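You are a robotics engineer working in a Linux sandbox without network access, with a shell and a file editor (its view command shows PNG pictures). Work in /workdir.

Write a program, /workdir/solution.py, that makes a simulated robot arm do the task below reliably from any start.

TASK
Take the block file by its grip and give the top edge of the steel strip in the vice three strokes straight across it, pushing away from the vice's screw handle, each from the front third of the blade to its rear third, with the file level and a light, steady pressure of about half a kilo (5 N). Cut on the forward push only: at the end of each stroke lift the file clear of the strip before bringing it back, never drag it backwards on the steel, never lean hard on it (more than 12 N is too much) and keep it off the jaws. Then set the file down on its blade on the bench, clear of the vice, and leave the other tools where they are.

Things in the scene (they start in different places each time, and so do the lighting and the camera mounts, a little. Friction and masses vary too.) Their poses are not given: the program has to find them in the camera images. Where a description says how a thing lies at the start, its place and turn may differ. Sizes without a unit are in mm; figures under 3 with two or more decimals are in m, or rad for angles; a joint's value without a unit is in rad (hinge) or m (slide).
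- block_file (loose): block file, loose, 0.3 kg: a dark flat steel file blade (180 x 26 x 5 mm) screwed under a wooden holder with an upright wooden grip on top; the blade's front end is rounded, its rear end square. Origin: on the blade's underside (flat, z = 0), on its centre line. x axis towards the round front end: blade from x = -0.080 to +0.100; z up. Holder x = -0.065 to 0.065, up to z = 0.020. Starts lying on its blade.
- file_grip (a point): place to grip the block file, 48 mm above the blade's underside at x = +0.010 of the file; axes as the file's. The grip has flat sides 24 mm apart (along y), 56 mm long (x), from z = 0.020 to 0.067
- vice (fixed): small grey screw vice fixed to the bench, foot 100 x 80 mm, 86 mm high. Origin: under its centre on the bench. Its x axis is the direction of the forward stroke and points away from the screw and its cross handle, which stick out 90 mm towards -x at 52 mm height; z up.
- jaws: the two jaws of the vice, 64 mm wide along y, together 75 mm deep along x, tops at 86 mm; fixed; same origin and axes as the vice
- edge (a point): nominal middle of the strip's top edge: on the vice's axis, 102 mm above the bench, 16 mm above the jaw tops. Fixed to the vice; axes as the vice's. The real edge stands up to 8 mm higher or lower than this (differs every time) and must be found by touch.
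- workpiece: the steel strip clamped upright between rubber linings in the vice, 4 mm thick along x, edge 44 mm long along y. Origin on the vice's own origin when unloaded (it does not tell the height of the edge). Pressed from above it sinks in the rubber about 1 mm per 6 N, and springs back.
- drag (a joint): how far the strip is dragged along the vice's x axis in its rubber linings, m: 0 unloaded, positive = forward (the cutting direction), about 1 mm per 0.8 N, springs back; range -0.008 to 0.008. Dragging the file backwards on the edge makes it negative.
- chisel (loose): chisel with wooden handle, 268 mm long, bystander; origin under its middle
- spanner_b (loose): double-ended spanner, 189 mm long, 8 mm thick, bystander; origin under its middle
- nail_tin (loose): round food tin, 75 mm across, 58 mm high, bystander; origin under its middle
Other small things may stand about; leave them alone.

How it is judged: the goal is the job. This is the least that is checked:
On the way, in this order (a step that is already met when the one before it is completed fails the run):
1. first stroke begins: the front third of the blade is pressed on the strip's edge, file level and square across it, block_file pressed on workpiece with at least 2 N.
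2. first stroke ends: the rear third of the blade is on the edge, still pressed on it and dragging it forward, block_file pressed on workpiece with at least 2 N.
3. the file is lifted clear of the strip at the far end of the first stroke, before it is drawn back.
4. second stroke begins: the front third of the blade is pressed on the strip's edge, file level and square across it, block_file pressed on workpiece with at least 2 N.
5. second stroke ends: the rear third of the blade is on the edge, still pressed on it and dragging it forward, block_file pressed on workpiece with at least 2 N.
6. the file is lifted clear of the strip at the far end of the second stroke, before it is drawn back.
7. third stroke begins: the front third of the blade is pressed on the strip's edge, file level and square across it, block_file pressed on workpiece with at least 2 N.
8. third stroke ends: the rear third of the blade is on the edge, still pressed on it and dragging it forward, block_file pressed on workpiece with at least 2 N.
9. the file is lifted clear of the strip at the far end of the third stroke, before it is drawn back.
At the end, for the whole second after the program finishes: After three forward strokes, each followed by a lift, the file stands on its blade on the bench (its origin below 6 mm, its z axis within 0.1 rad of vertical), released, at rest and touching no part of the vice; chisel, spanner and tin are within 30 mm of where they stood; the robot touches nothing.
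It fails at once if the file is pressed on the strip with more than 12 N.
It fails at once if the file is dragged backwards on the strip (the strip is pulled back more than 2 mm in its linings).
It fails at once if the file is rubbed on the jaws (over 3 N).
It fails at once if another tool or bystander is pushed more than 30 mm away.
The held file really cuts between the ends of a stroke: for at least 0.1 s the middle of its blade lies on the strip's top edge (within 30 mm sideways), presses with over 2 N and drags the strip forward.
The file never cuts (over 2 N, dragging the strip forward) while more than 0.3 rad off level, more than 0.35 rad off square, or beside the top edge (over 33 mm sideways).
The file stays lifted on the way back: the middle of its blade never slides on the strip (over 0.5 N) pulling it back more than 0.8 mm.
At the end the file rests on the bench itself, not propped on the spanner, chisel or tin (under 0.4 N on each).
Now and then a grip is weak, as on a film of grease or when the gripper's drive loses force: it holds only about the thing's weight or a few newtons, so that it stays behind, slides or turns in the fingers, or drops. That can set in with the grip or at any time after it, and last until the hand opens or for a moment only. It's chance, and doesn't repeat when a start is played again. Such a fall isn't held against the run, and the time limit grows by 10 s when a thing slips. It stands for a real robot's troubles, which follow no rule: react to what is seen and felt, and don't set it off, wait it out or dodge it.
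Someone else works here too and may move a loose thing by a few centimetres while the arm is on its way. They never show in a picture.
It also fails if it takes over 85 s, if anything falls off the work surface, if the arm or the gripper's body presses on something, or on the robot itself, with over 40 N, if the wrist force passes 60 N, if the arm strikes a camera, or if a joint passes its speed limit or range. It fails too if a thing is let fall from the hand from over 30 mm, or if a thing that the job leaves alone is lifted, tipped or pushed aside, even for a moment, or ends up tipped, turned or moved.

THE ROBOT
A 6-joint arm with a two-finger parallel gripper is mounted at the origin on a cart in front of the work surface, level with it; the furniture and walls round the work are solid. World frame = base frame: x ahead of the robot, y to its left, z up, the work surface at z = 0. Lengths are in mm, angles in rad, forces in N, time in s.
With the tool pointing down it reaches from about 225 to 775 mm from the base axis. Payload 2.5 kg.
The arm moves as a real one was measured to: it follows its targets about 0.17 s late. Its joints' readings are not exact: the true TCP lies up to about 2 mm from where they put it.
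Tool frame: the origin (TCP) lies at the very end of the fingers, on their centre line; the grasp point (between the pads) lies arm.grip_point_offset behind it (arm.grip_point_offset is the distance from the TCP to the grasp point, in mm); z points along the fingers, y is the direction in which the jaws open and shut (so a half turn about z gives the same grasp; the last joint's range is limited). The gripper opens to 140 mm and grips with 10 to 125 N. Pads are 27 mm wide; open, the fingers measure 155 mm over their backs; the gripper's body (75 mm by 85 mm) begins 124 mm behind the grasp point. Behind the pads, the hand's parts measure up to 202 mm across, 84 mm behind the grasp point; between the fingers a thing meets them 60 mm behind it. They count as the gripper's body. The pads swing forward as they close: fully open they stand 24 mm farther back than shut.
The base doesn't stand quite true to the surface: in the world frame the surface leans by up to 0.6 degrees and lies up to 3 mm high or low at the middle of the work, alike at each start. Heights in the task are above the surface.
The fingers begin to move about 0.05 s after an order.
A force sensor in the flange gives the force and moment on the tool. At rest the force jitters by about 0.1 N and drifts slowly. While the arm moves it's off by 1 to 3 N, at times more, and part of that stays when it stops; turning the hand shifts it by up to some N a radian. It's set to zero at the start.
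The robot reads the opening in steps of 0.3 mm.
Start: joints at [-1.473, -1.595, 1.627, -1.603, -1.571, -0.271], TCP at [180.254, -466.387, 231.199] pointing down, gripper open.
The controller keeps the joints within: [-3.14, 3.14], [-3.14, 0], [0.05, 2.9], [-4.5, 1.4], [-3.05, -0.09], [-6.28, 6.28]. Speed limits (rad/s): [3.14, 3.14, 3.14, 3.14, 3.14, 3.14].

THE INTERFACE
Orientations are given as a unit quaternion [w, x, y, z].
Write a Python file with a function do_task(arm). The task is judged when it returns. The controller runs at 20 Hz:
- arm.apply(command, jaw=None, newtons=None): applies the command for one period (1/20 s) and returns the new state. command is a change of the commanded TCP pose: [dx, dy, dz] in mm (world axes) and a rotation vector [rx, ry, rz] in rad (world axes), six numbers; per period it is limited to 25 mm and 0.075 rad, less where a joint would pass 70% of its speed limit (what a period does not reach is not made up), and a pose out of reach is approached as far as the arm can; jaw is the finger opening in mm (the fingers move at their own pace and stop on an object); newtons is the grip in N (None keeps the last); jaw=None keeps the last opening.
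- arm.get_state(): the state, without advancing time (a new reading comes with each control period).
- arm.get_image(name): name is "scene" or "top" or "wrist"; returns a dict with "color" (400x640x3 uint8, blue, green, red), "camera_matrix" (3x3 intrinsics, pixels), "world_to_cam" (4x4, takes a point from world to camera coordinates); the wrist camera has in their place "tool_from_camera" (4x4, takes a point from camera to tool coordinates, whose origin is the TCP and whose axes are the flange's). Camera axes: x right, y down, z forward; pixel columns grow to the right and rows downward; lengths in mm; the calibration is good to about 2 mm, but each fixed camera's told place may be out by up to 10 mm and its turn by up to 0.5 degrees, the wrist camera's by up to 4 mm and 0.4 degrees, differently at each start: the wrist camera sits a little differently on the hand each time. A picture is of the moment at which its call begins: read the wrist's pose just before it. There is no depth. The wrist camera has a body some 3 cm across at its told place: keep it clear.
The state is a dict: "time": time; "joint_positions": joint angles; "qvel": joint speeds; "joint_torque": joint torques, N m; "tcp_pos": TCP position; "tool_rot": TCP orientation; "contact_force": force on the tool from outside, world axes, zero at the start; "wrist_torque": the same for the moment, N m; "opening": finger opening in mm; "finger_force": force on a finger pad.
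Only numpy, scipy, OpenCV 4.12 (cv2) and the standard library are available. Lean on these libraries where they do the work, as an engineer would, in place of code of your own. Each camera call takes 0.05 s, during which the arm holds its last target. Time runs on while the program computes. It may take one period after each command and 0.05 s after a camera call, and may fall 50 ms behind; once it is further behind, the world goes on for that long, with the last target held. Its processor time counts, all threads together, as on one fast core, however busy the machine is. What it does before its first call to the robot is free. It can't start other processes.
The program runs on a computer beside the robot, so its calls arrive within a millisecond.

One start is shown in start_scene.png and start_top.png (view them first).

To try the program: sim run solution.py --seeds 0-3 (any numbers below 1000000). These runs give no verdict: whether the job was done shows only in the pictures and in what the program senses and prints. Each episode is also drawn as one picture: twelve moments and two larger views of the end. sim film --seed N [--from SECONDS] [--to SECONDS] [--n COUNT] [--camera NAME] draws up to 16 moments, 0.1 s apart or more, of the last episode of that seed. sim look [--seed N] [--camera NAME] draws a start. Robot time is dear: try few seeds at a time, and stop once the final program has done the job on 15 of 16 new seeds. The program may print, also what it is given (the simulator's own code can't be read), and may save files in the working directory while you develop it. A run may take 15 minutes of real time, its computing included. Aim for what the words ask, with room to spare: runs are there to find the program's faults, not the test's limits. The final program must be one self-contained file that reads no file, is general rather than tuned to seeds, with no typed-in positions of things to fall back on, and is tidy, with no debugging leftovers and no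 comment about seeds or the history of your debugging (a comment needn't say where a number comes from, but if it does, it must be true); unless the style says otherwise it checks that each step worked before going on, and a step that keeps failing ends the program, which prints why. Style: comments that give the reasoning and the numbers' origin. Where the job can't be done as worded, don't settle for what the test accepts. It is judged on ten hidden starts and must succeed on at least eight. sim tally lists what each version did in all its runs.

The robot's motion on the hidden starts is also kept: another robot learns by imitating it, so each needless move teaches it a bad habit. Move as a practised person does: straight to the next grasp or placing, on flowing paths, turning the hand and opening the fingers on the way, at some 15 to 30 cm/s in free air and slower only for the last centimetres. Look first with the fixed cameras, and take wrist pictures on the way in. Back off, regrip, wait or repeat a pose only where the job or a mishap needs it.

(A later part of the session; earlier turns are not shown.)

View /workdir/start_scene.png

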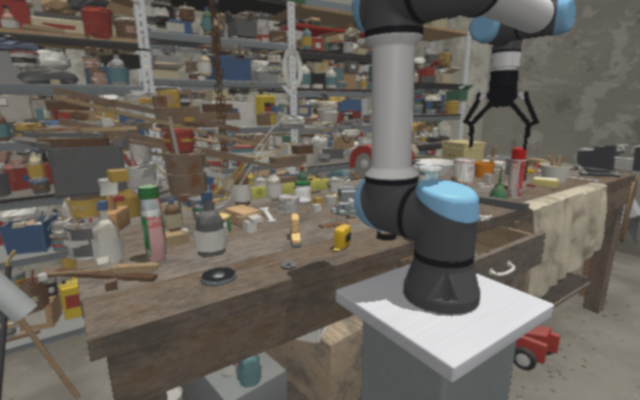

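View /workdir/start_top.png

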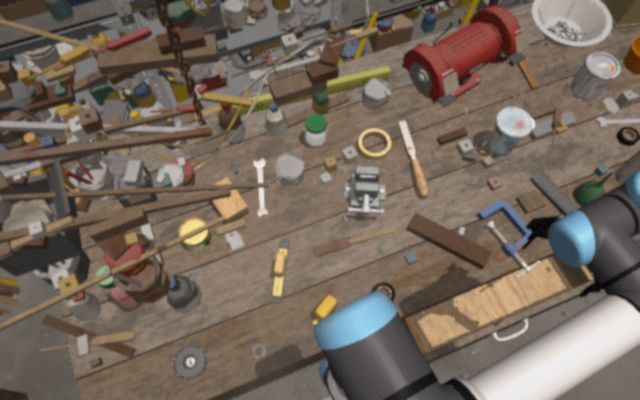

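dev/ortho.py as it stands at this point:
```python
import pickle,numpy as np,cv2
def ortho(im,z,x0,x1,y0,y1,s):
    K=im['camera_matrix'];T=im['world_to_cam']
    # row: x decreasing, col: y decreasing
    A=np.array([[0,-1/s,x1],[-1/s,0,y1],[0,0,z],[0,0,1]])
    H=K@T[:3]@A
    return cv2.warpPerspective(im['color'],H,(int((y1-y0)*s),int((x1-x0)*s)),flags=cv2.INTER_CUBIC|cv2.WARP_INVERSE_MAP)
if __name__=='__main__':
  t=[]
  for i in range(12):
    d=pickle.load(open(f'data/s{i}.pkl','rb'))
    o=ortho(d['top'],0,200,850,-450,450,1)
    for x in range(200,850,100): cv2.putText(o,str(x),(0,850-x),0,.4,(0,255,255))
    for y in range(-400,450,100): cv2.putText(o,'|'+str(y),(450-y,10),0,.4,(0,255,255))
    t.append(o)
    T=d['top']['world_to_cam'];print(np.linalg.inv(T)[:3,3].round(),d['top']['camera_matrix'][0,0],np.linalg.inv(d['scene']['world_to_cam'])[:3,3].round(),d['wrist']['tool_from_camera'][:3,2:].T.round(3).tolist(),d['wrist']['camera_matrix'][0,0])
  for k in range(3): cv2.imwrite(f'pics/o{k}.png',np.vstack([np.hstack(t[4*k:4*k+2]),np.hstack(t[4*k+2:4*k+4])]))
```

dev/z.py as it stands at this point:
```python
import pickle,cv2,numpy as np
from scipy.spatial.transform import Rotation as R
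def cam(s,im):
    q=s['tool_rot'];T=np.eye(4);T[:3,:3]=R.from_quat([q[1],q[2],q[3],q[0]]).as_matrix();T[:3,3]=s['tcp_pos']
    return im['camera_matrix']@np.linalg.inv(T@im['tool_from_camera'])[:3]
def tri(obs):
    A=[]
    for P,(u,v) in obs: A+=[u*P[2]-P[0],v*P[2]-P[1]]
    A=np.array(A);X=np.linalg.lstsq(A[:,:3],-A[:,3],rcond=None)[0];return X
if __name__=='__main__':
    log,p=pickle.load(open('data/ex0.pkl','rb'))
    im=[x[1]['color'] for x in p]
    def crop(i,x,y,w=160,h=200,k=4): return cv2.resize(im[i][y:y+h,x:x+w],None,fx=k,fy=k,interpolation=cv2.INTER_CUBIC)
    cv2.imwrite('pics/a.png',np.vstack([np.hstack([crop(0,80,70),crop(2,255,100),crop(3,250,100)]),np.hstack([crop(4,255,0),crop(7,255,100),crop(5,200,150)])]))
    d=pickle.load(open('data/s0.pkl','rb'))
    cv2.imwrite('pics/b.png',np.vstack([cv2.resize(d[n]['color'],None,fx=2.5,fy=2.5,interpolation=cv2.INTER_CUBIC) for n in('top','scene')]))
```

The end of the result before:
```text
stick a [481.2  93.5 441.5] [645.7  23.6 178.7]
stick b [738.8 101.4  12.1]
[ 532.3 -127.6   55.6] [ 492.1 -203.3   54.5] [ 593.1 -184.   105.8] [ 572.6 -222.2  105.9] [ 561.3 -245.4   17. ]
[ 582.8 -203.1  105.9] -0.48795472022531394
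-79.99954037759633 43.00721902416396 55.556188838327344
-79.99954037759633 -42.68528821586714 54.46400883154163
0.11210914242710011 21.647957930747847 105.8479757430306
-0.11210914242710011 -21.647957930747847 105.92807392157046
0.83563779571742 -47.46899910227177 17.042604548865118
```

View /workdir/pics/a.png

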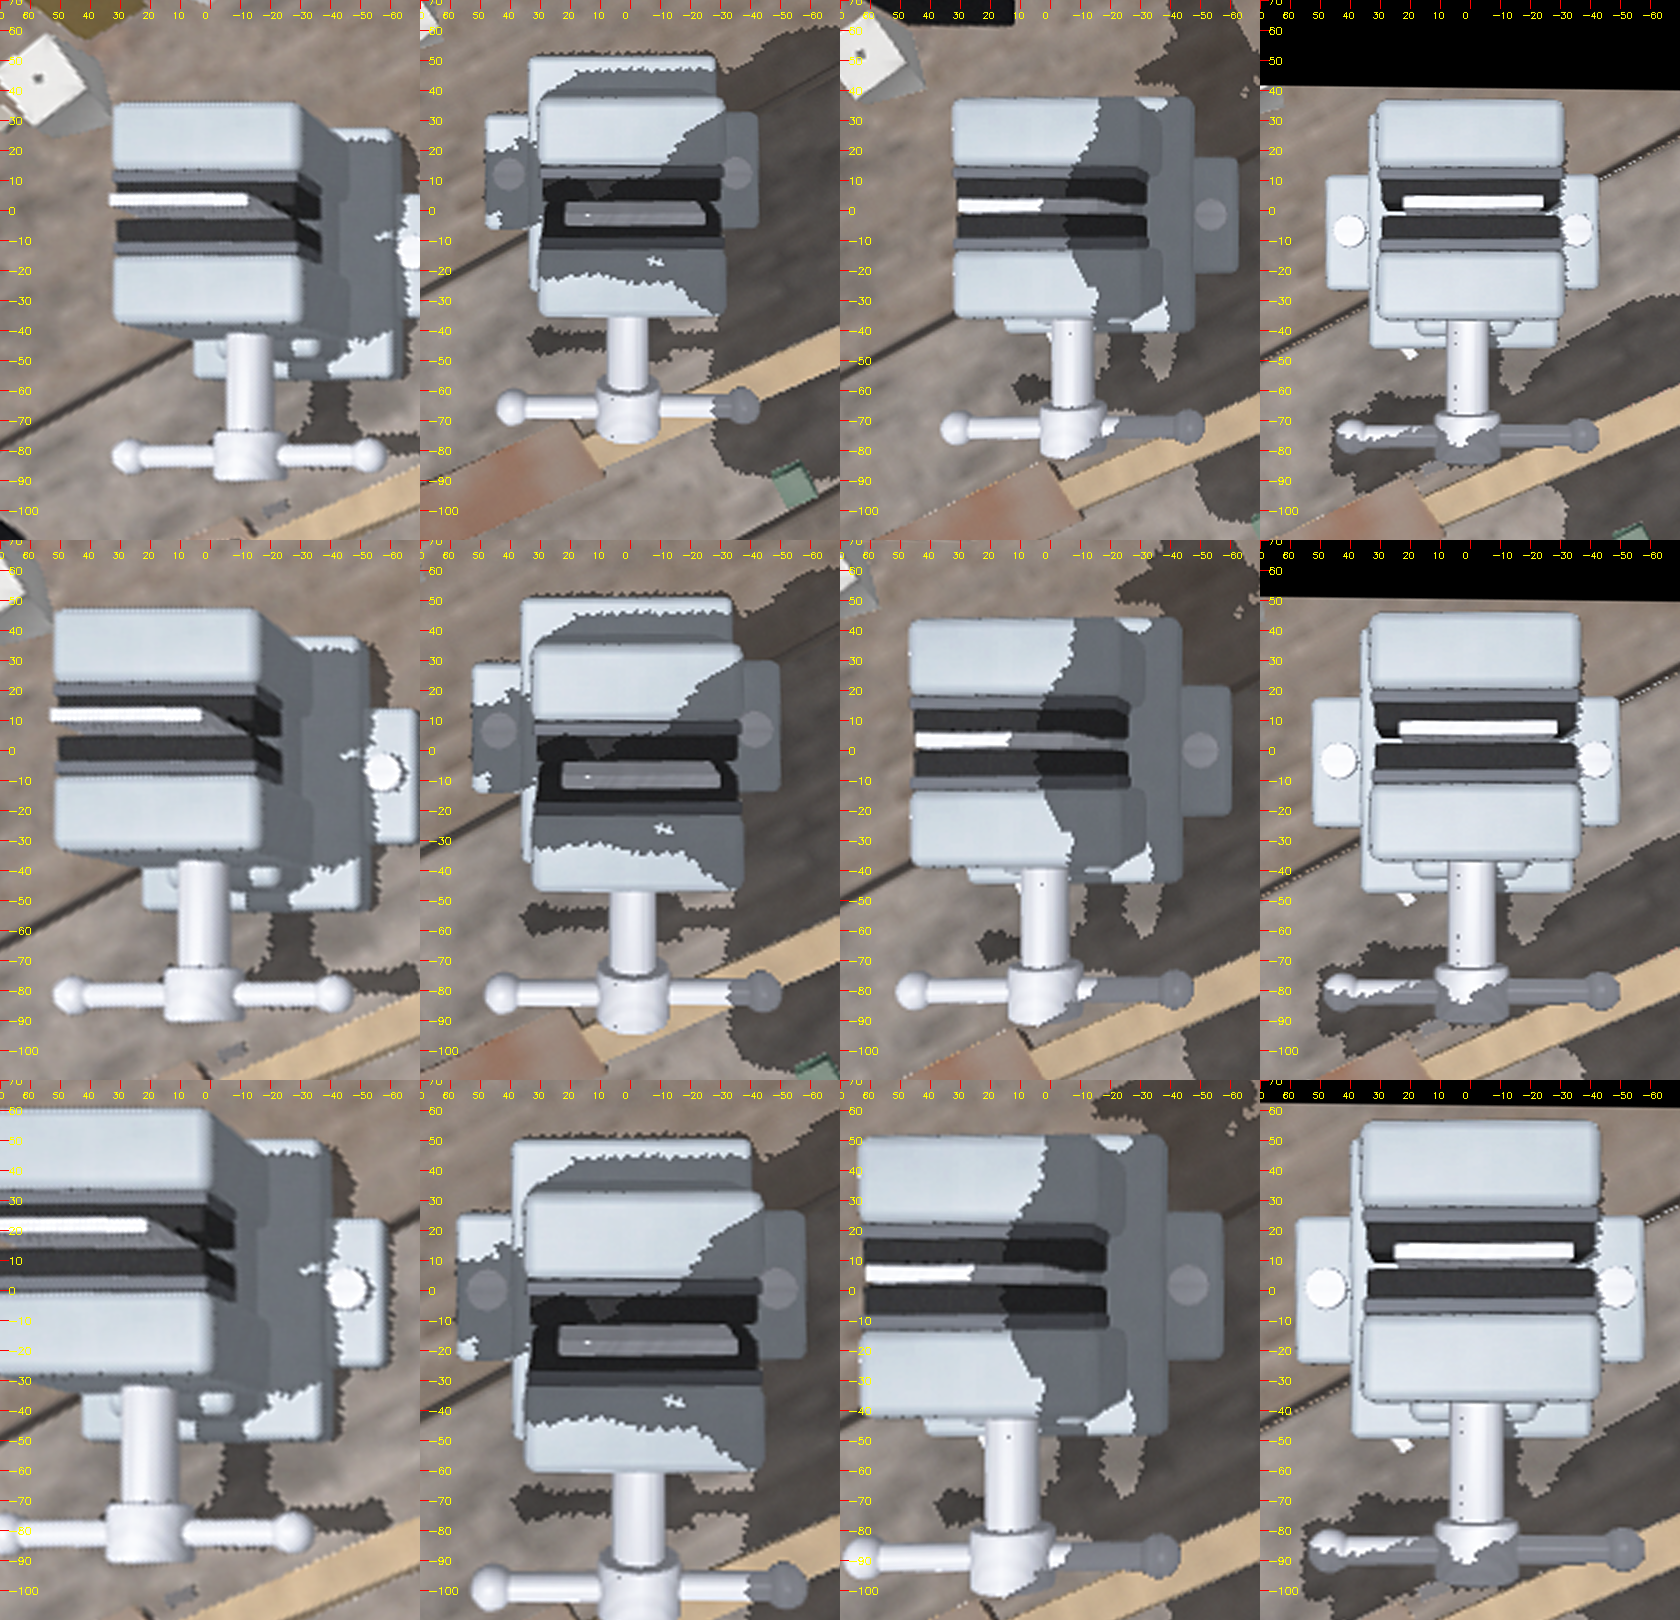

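```bash
cd /workdir; cat > dev/t2.py <<'E'
import sys;sys.path.insert(0,'dev')
from z import *
np.set_printoptions(precision=1,suppress=True)
d=pickle.load(open('data/s0.pkl','rb'));Pt=d['top']['camera_matrix']@d['top']['world_to_cam'][:3];Ps=d['scene']['camera_matrix']@d['scene']['world_to_cam'][:3]
k=5
im=cv2.resize(d['scene']['color'],None,fx=k,fy=k,interpolation=cv2.INTER_CUBIC)
for (u,v),col in (((612/2.5,530/2.5),(0,0,255)),((675/2.5,458/2.5),(0,255,0)),((585/2.5,480/2.5),(255,0,0))):
  for z in range(0,600,50):
    X=np.linalg.inv(np.c_[Pt[:,:2],Pt[:,2]*z+Pt[:,3]])@[u,v,1];X=np.r_[X[:2]/X[2],z,1];q=Ps@X;q=(q[:2]/q[2]*k).astype(int)
    cv2.circle(im,tuple(q),3,col,-1);cv2.putText(im,str(X[:3].astype(int)),tuple(q+4),0,.4,col)
cv2.imwrite('pics/a.png',im[200:1400,100:2000])
E
python3 dev/t2.py; sim film --seed 0 --from 14 --to 17 --n 4
```

View /workdir/pics/a.png

View /workdir/pics/film_13_0.png

```text
picture: /workdir/pics/part_0_0.png
```

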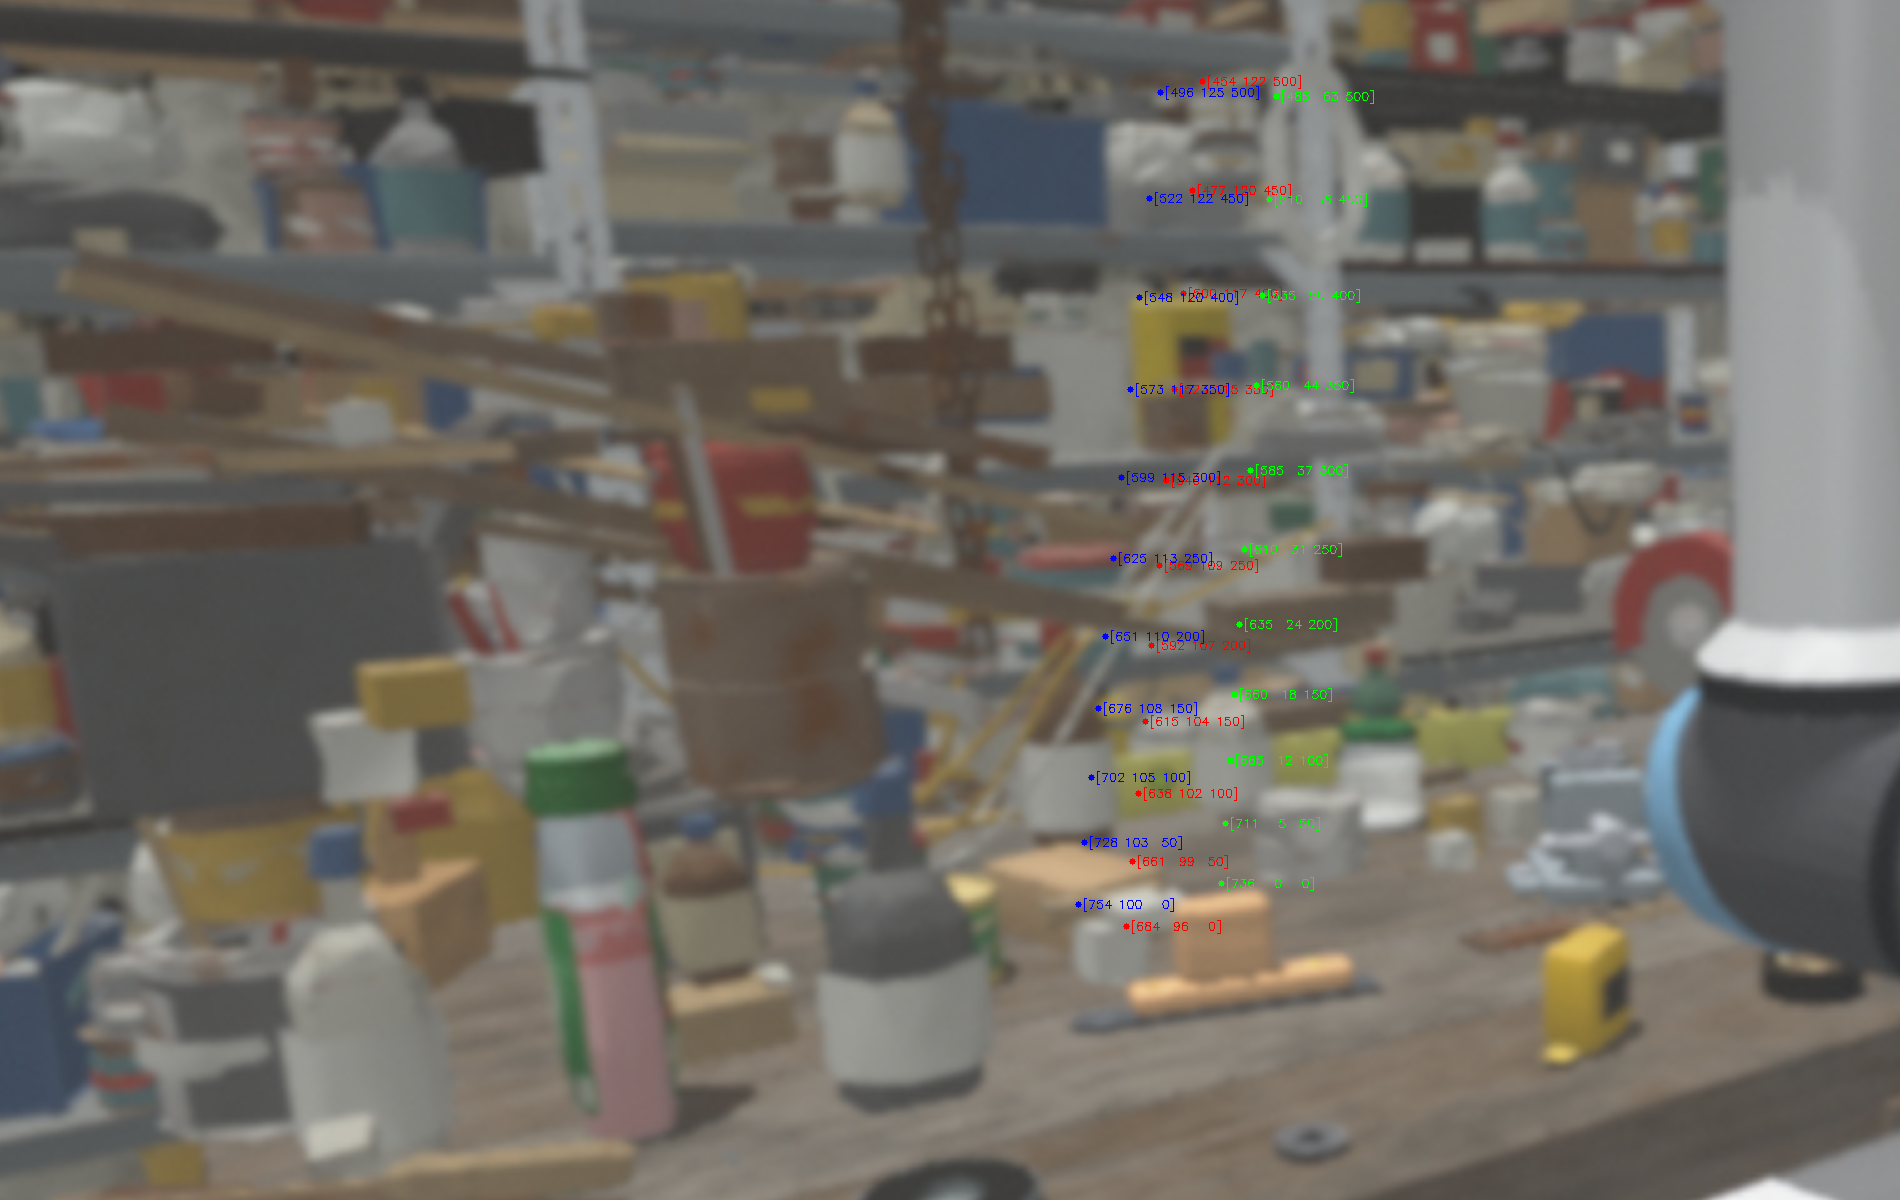

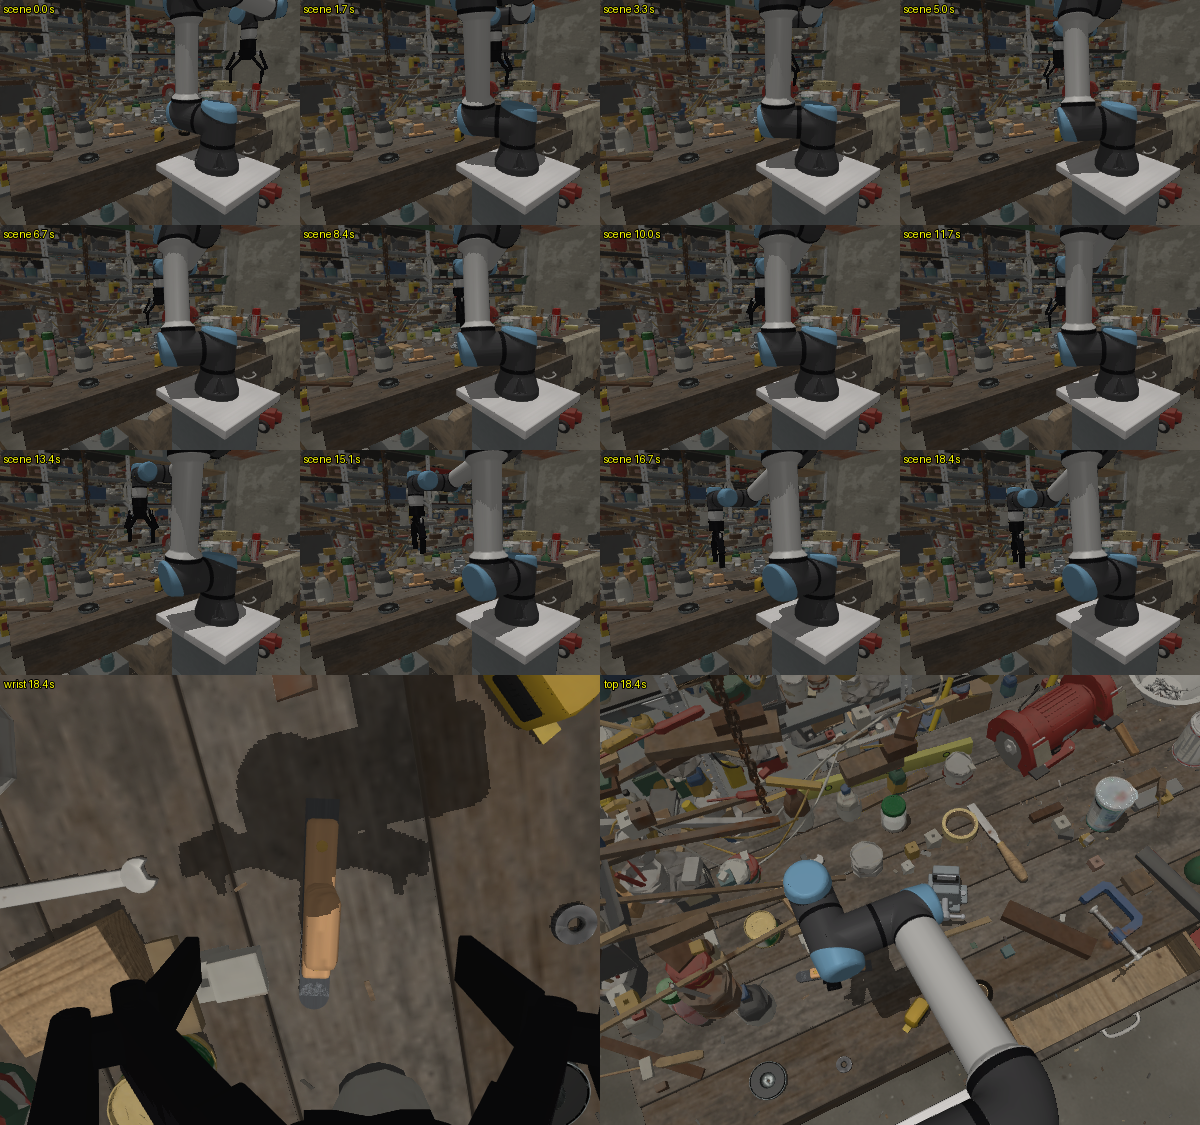

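```bash
cd /workdir; cat > dev/t2.py <<'E'
import sys;sys.path.insert(0,'dev')
from z import *
np.set_printoptions(precision=1,suppress=True)
log,p=pickle.load(open('data/ex0.pkl','rb'));P=[cam(*x) for x in p]
d=pickle.load(open('data/s0.pkl','rb'));Pt=d['top']['camera_matrix']@d['top']['world_to_cam'][:3]
k=2;out=[]
for i in (5,6,7,1):
 im=cv2.resize(p[i][1]['color'],None,fx=k,fy=k,interpolation=cv2.INTER_CUBIC)
 for (u,v),col in (((612/2.5,530/2.5),(0,0,255)),((675/2.5,458/2.5),(0,255,0)),((585/2.5,480/2.5),(255,0,0))):
  for z in range(0,340,30):
    X=np.linalg.inv(np.c_[Pt[:,:2],Pt[:,2]*z+Pt[:,3]])@[u,v,1];X=np.r_[X[:2]/X[2],z,1];q=P[i]@X
    if q[2]<5: continue
    q=(q[:2]/q[2]*k).astype(int)
    cv2.circle(im,tuple(q),3,col,-1);cv2.putText(im,str(z),tuple(q+4),0,.4,col)
 out.append(im[:,:800])
cv2.imwrite('pics/a.png',np.vstack([np.hstack(out[:2]),np.hstack(out[2:])]))
E
python3 dev/t2.py
```

View /workdir/pics/a.png

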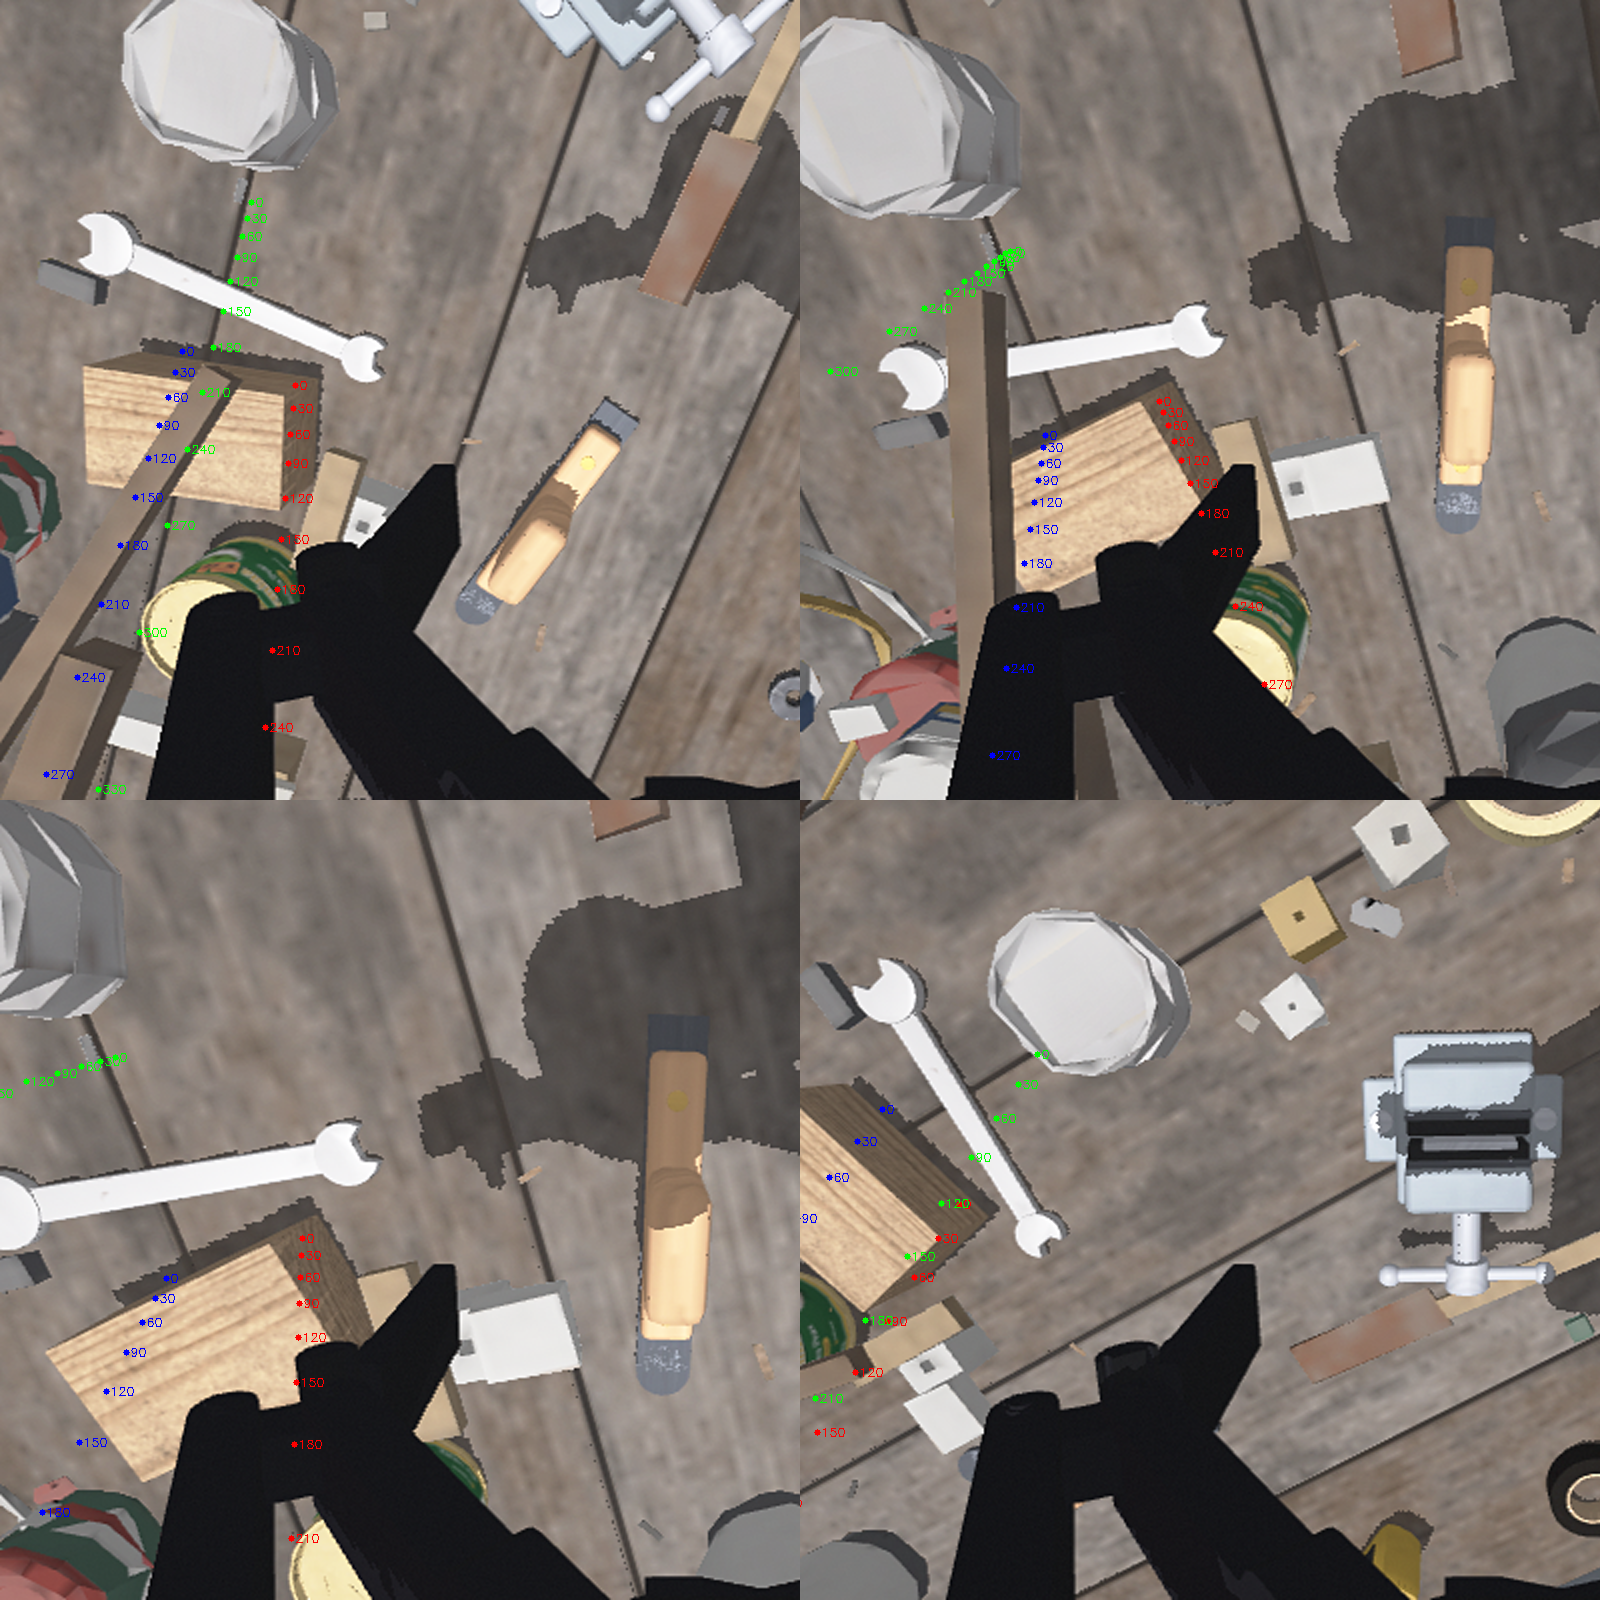

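```bash
cd /workdir; cat > dev/t3.py <<'E'
import sys;sys.path.insert(0,'dev')
from z import *
from ortho import ortho
log,p=pickle.load(open('data/ex0.pkl','rb'))
def ch(im):
    f=np.log(im.astype(np.float32)+4);c=f[...,2]-f[...,0];m=np.median(c);print(round(m,3),end=' ')
    return cv2.applyColorMap(np.clip(128+(c-m)*250,0,255).astype(np.uint8),cv2.COLORMAP_TURBO)
t=[ch(p[i][1]['color']) for i in (0,2,7)]
t+=[ch(ortho(pickle.load(open(f'data/s{i}.pkl','rb'))['top'],0,300,700,-380,260,1)) for i in (0,1,3,5,6,8,9,10,11)]
cv2.imwrite('pics/a.png',np.vstack([np.hstack(t[i:i+3]) for i in range(0,12,3)]))
im=p[7][1]['color']
for n,(u,v) in dict(woodsh=(338,140),woodlit=(337,235),bladesh=(338,116),blade=(331,290),benchsh=(380,120),bench=(380,230),finger=(200,270)).items(): print(n,im[v,u])
E
python3 dev/t3.py
```

View /workdir/pics/a.png

```text
0.104 0.112 0.114 0.269 0.341 0.256 0.33 0.244 0.37 0.283 0.29 0.268 woodsh [ 99 125 154]
woodlit [180 223 249]
bladesh [72 67 65]
blade [135 125 121]
benchsh [79 82 87]
bench [140 146 155]
finger [22 22 21]
```

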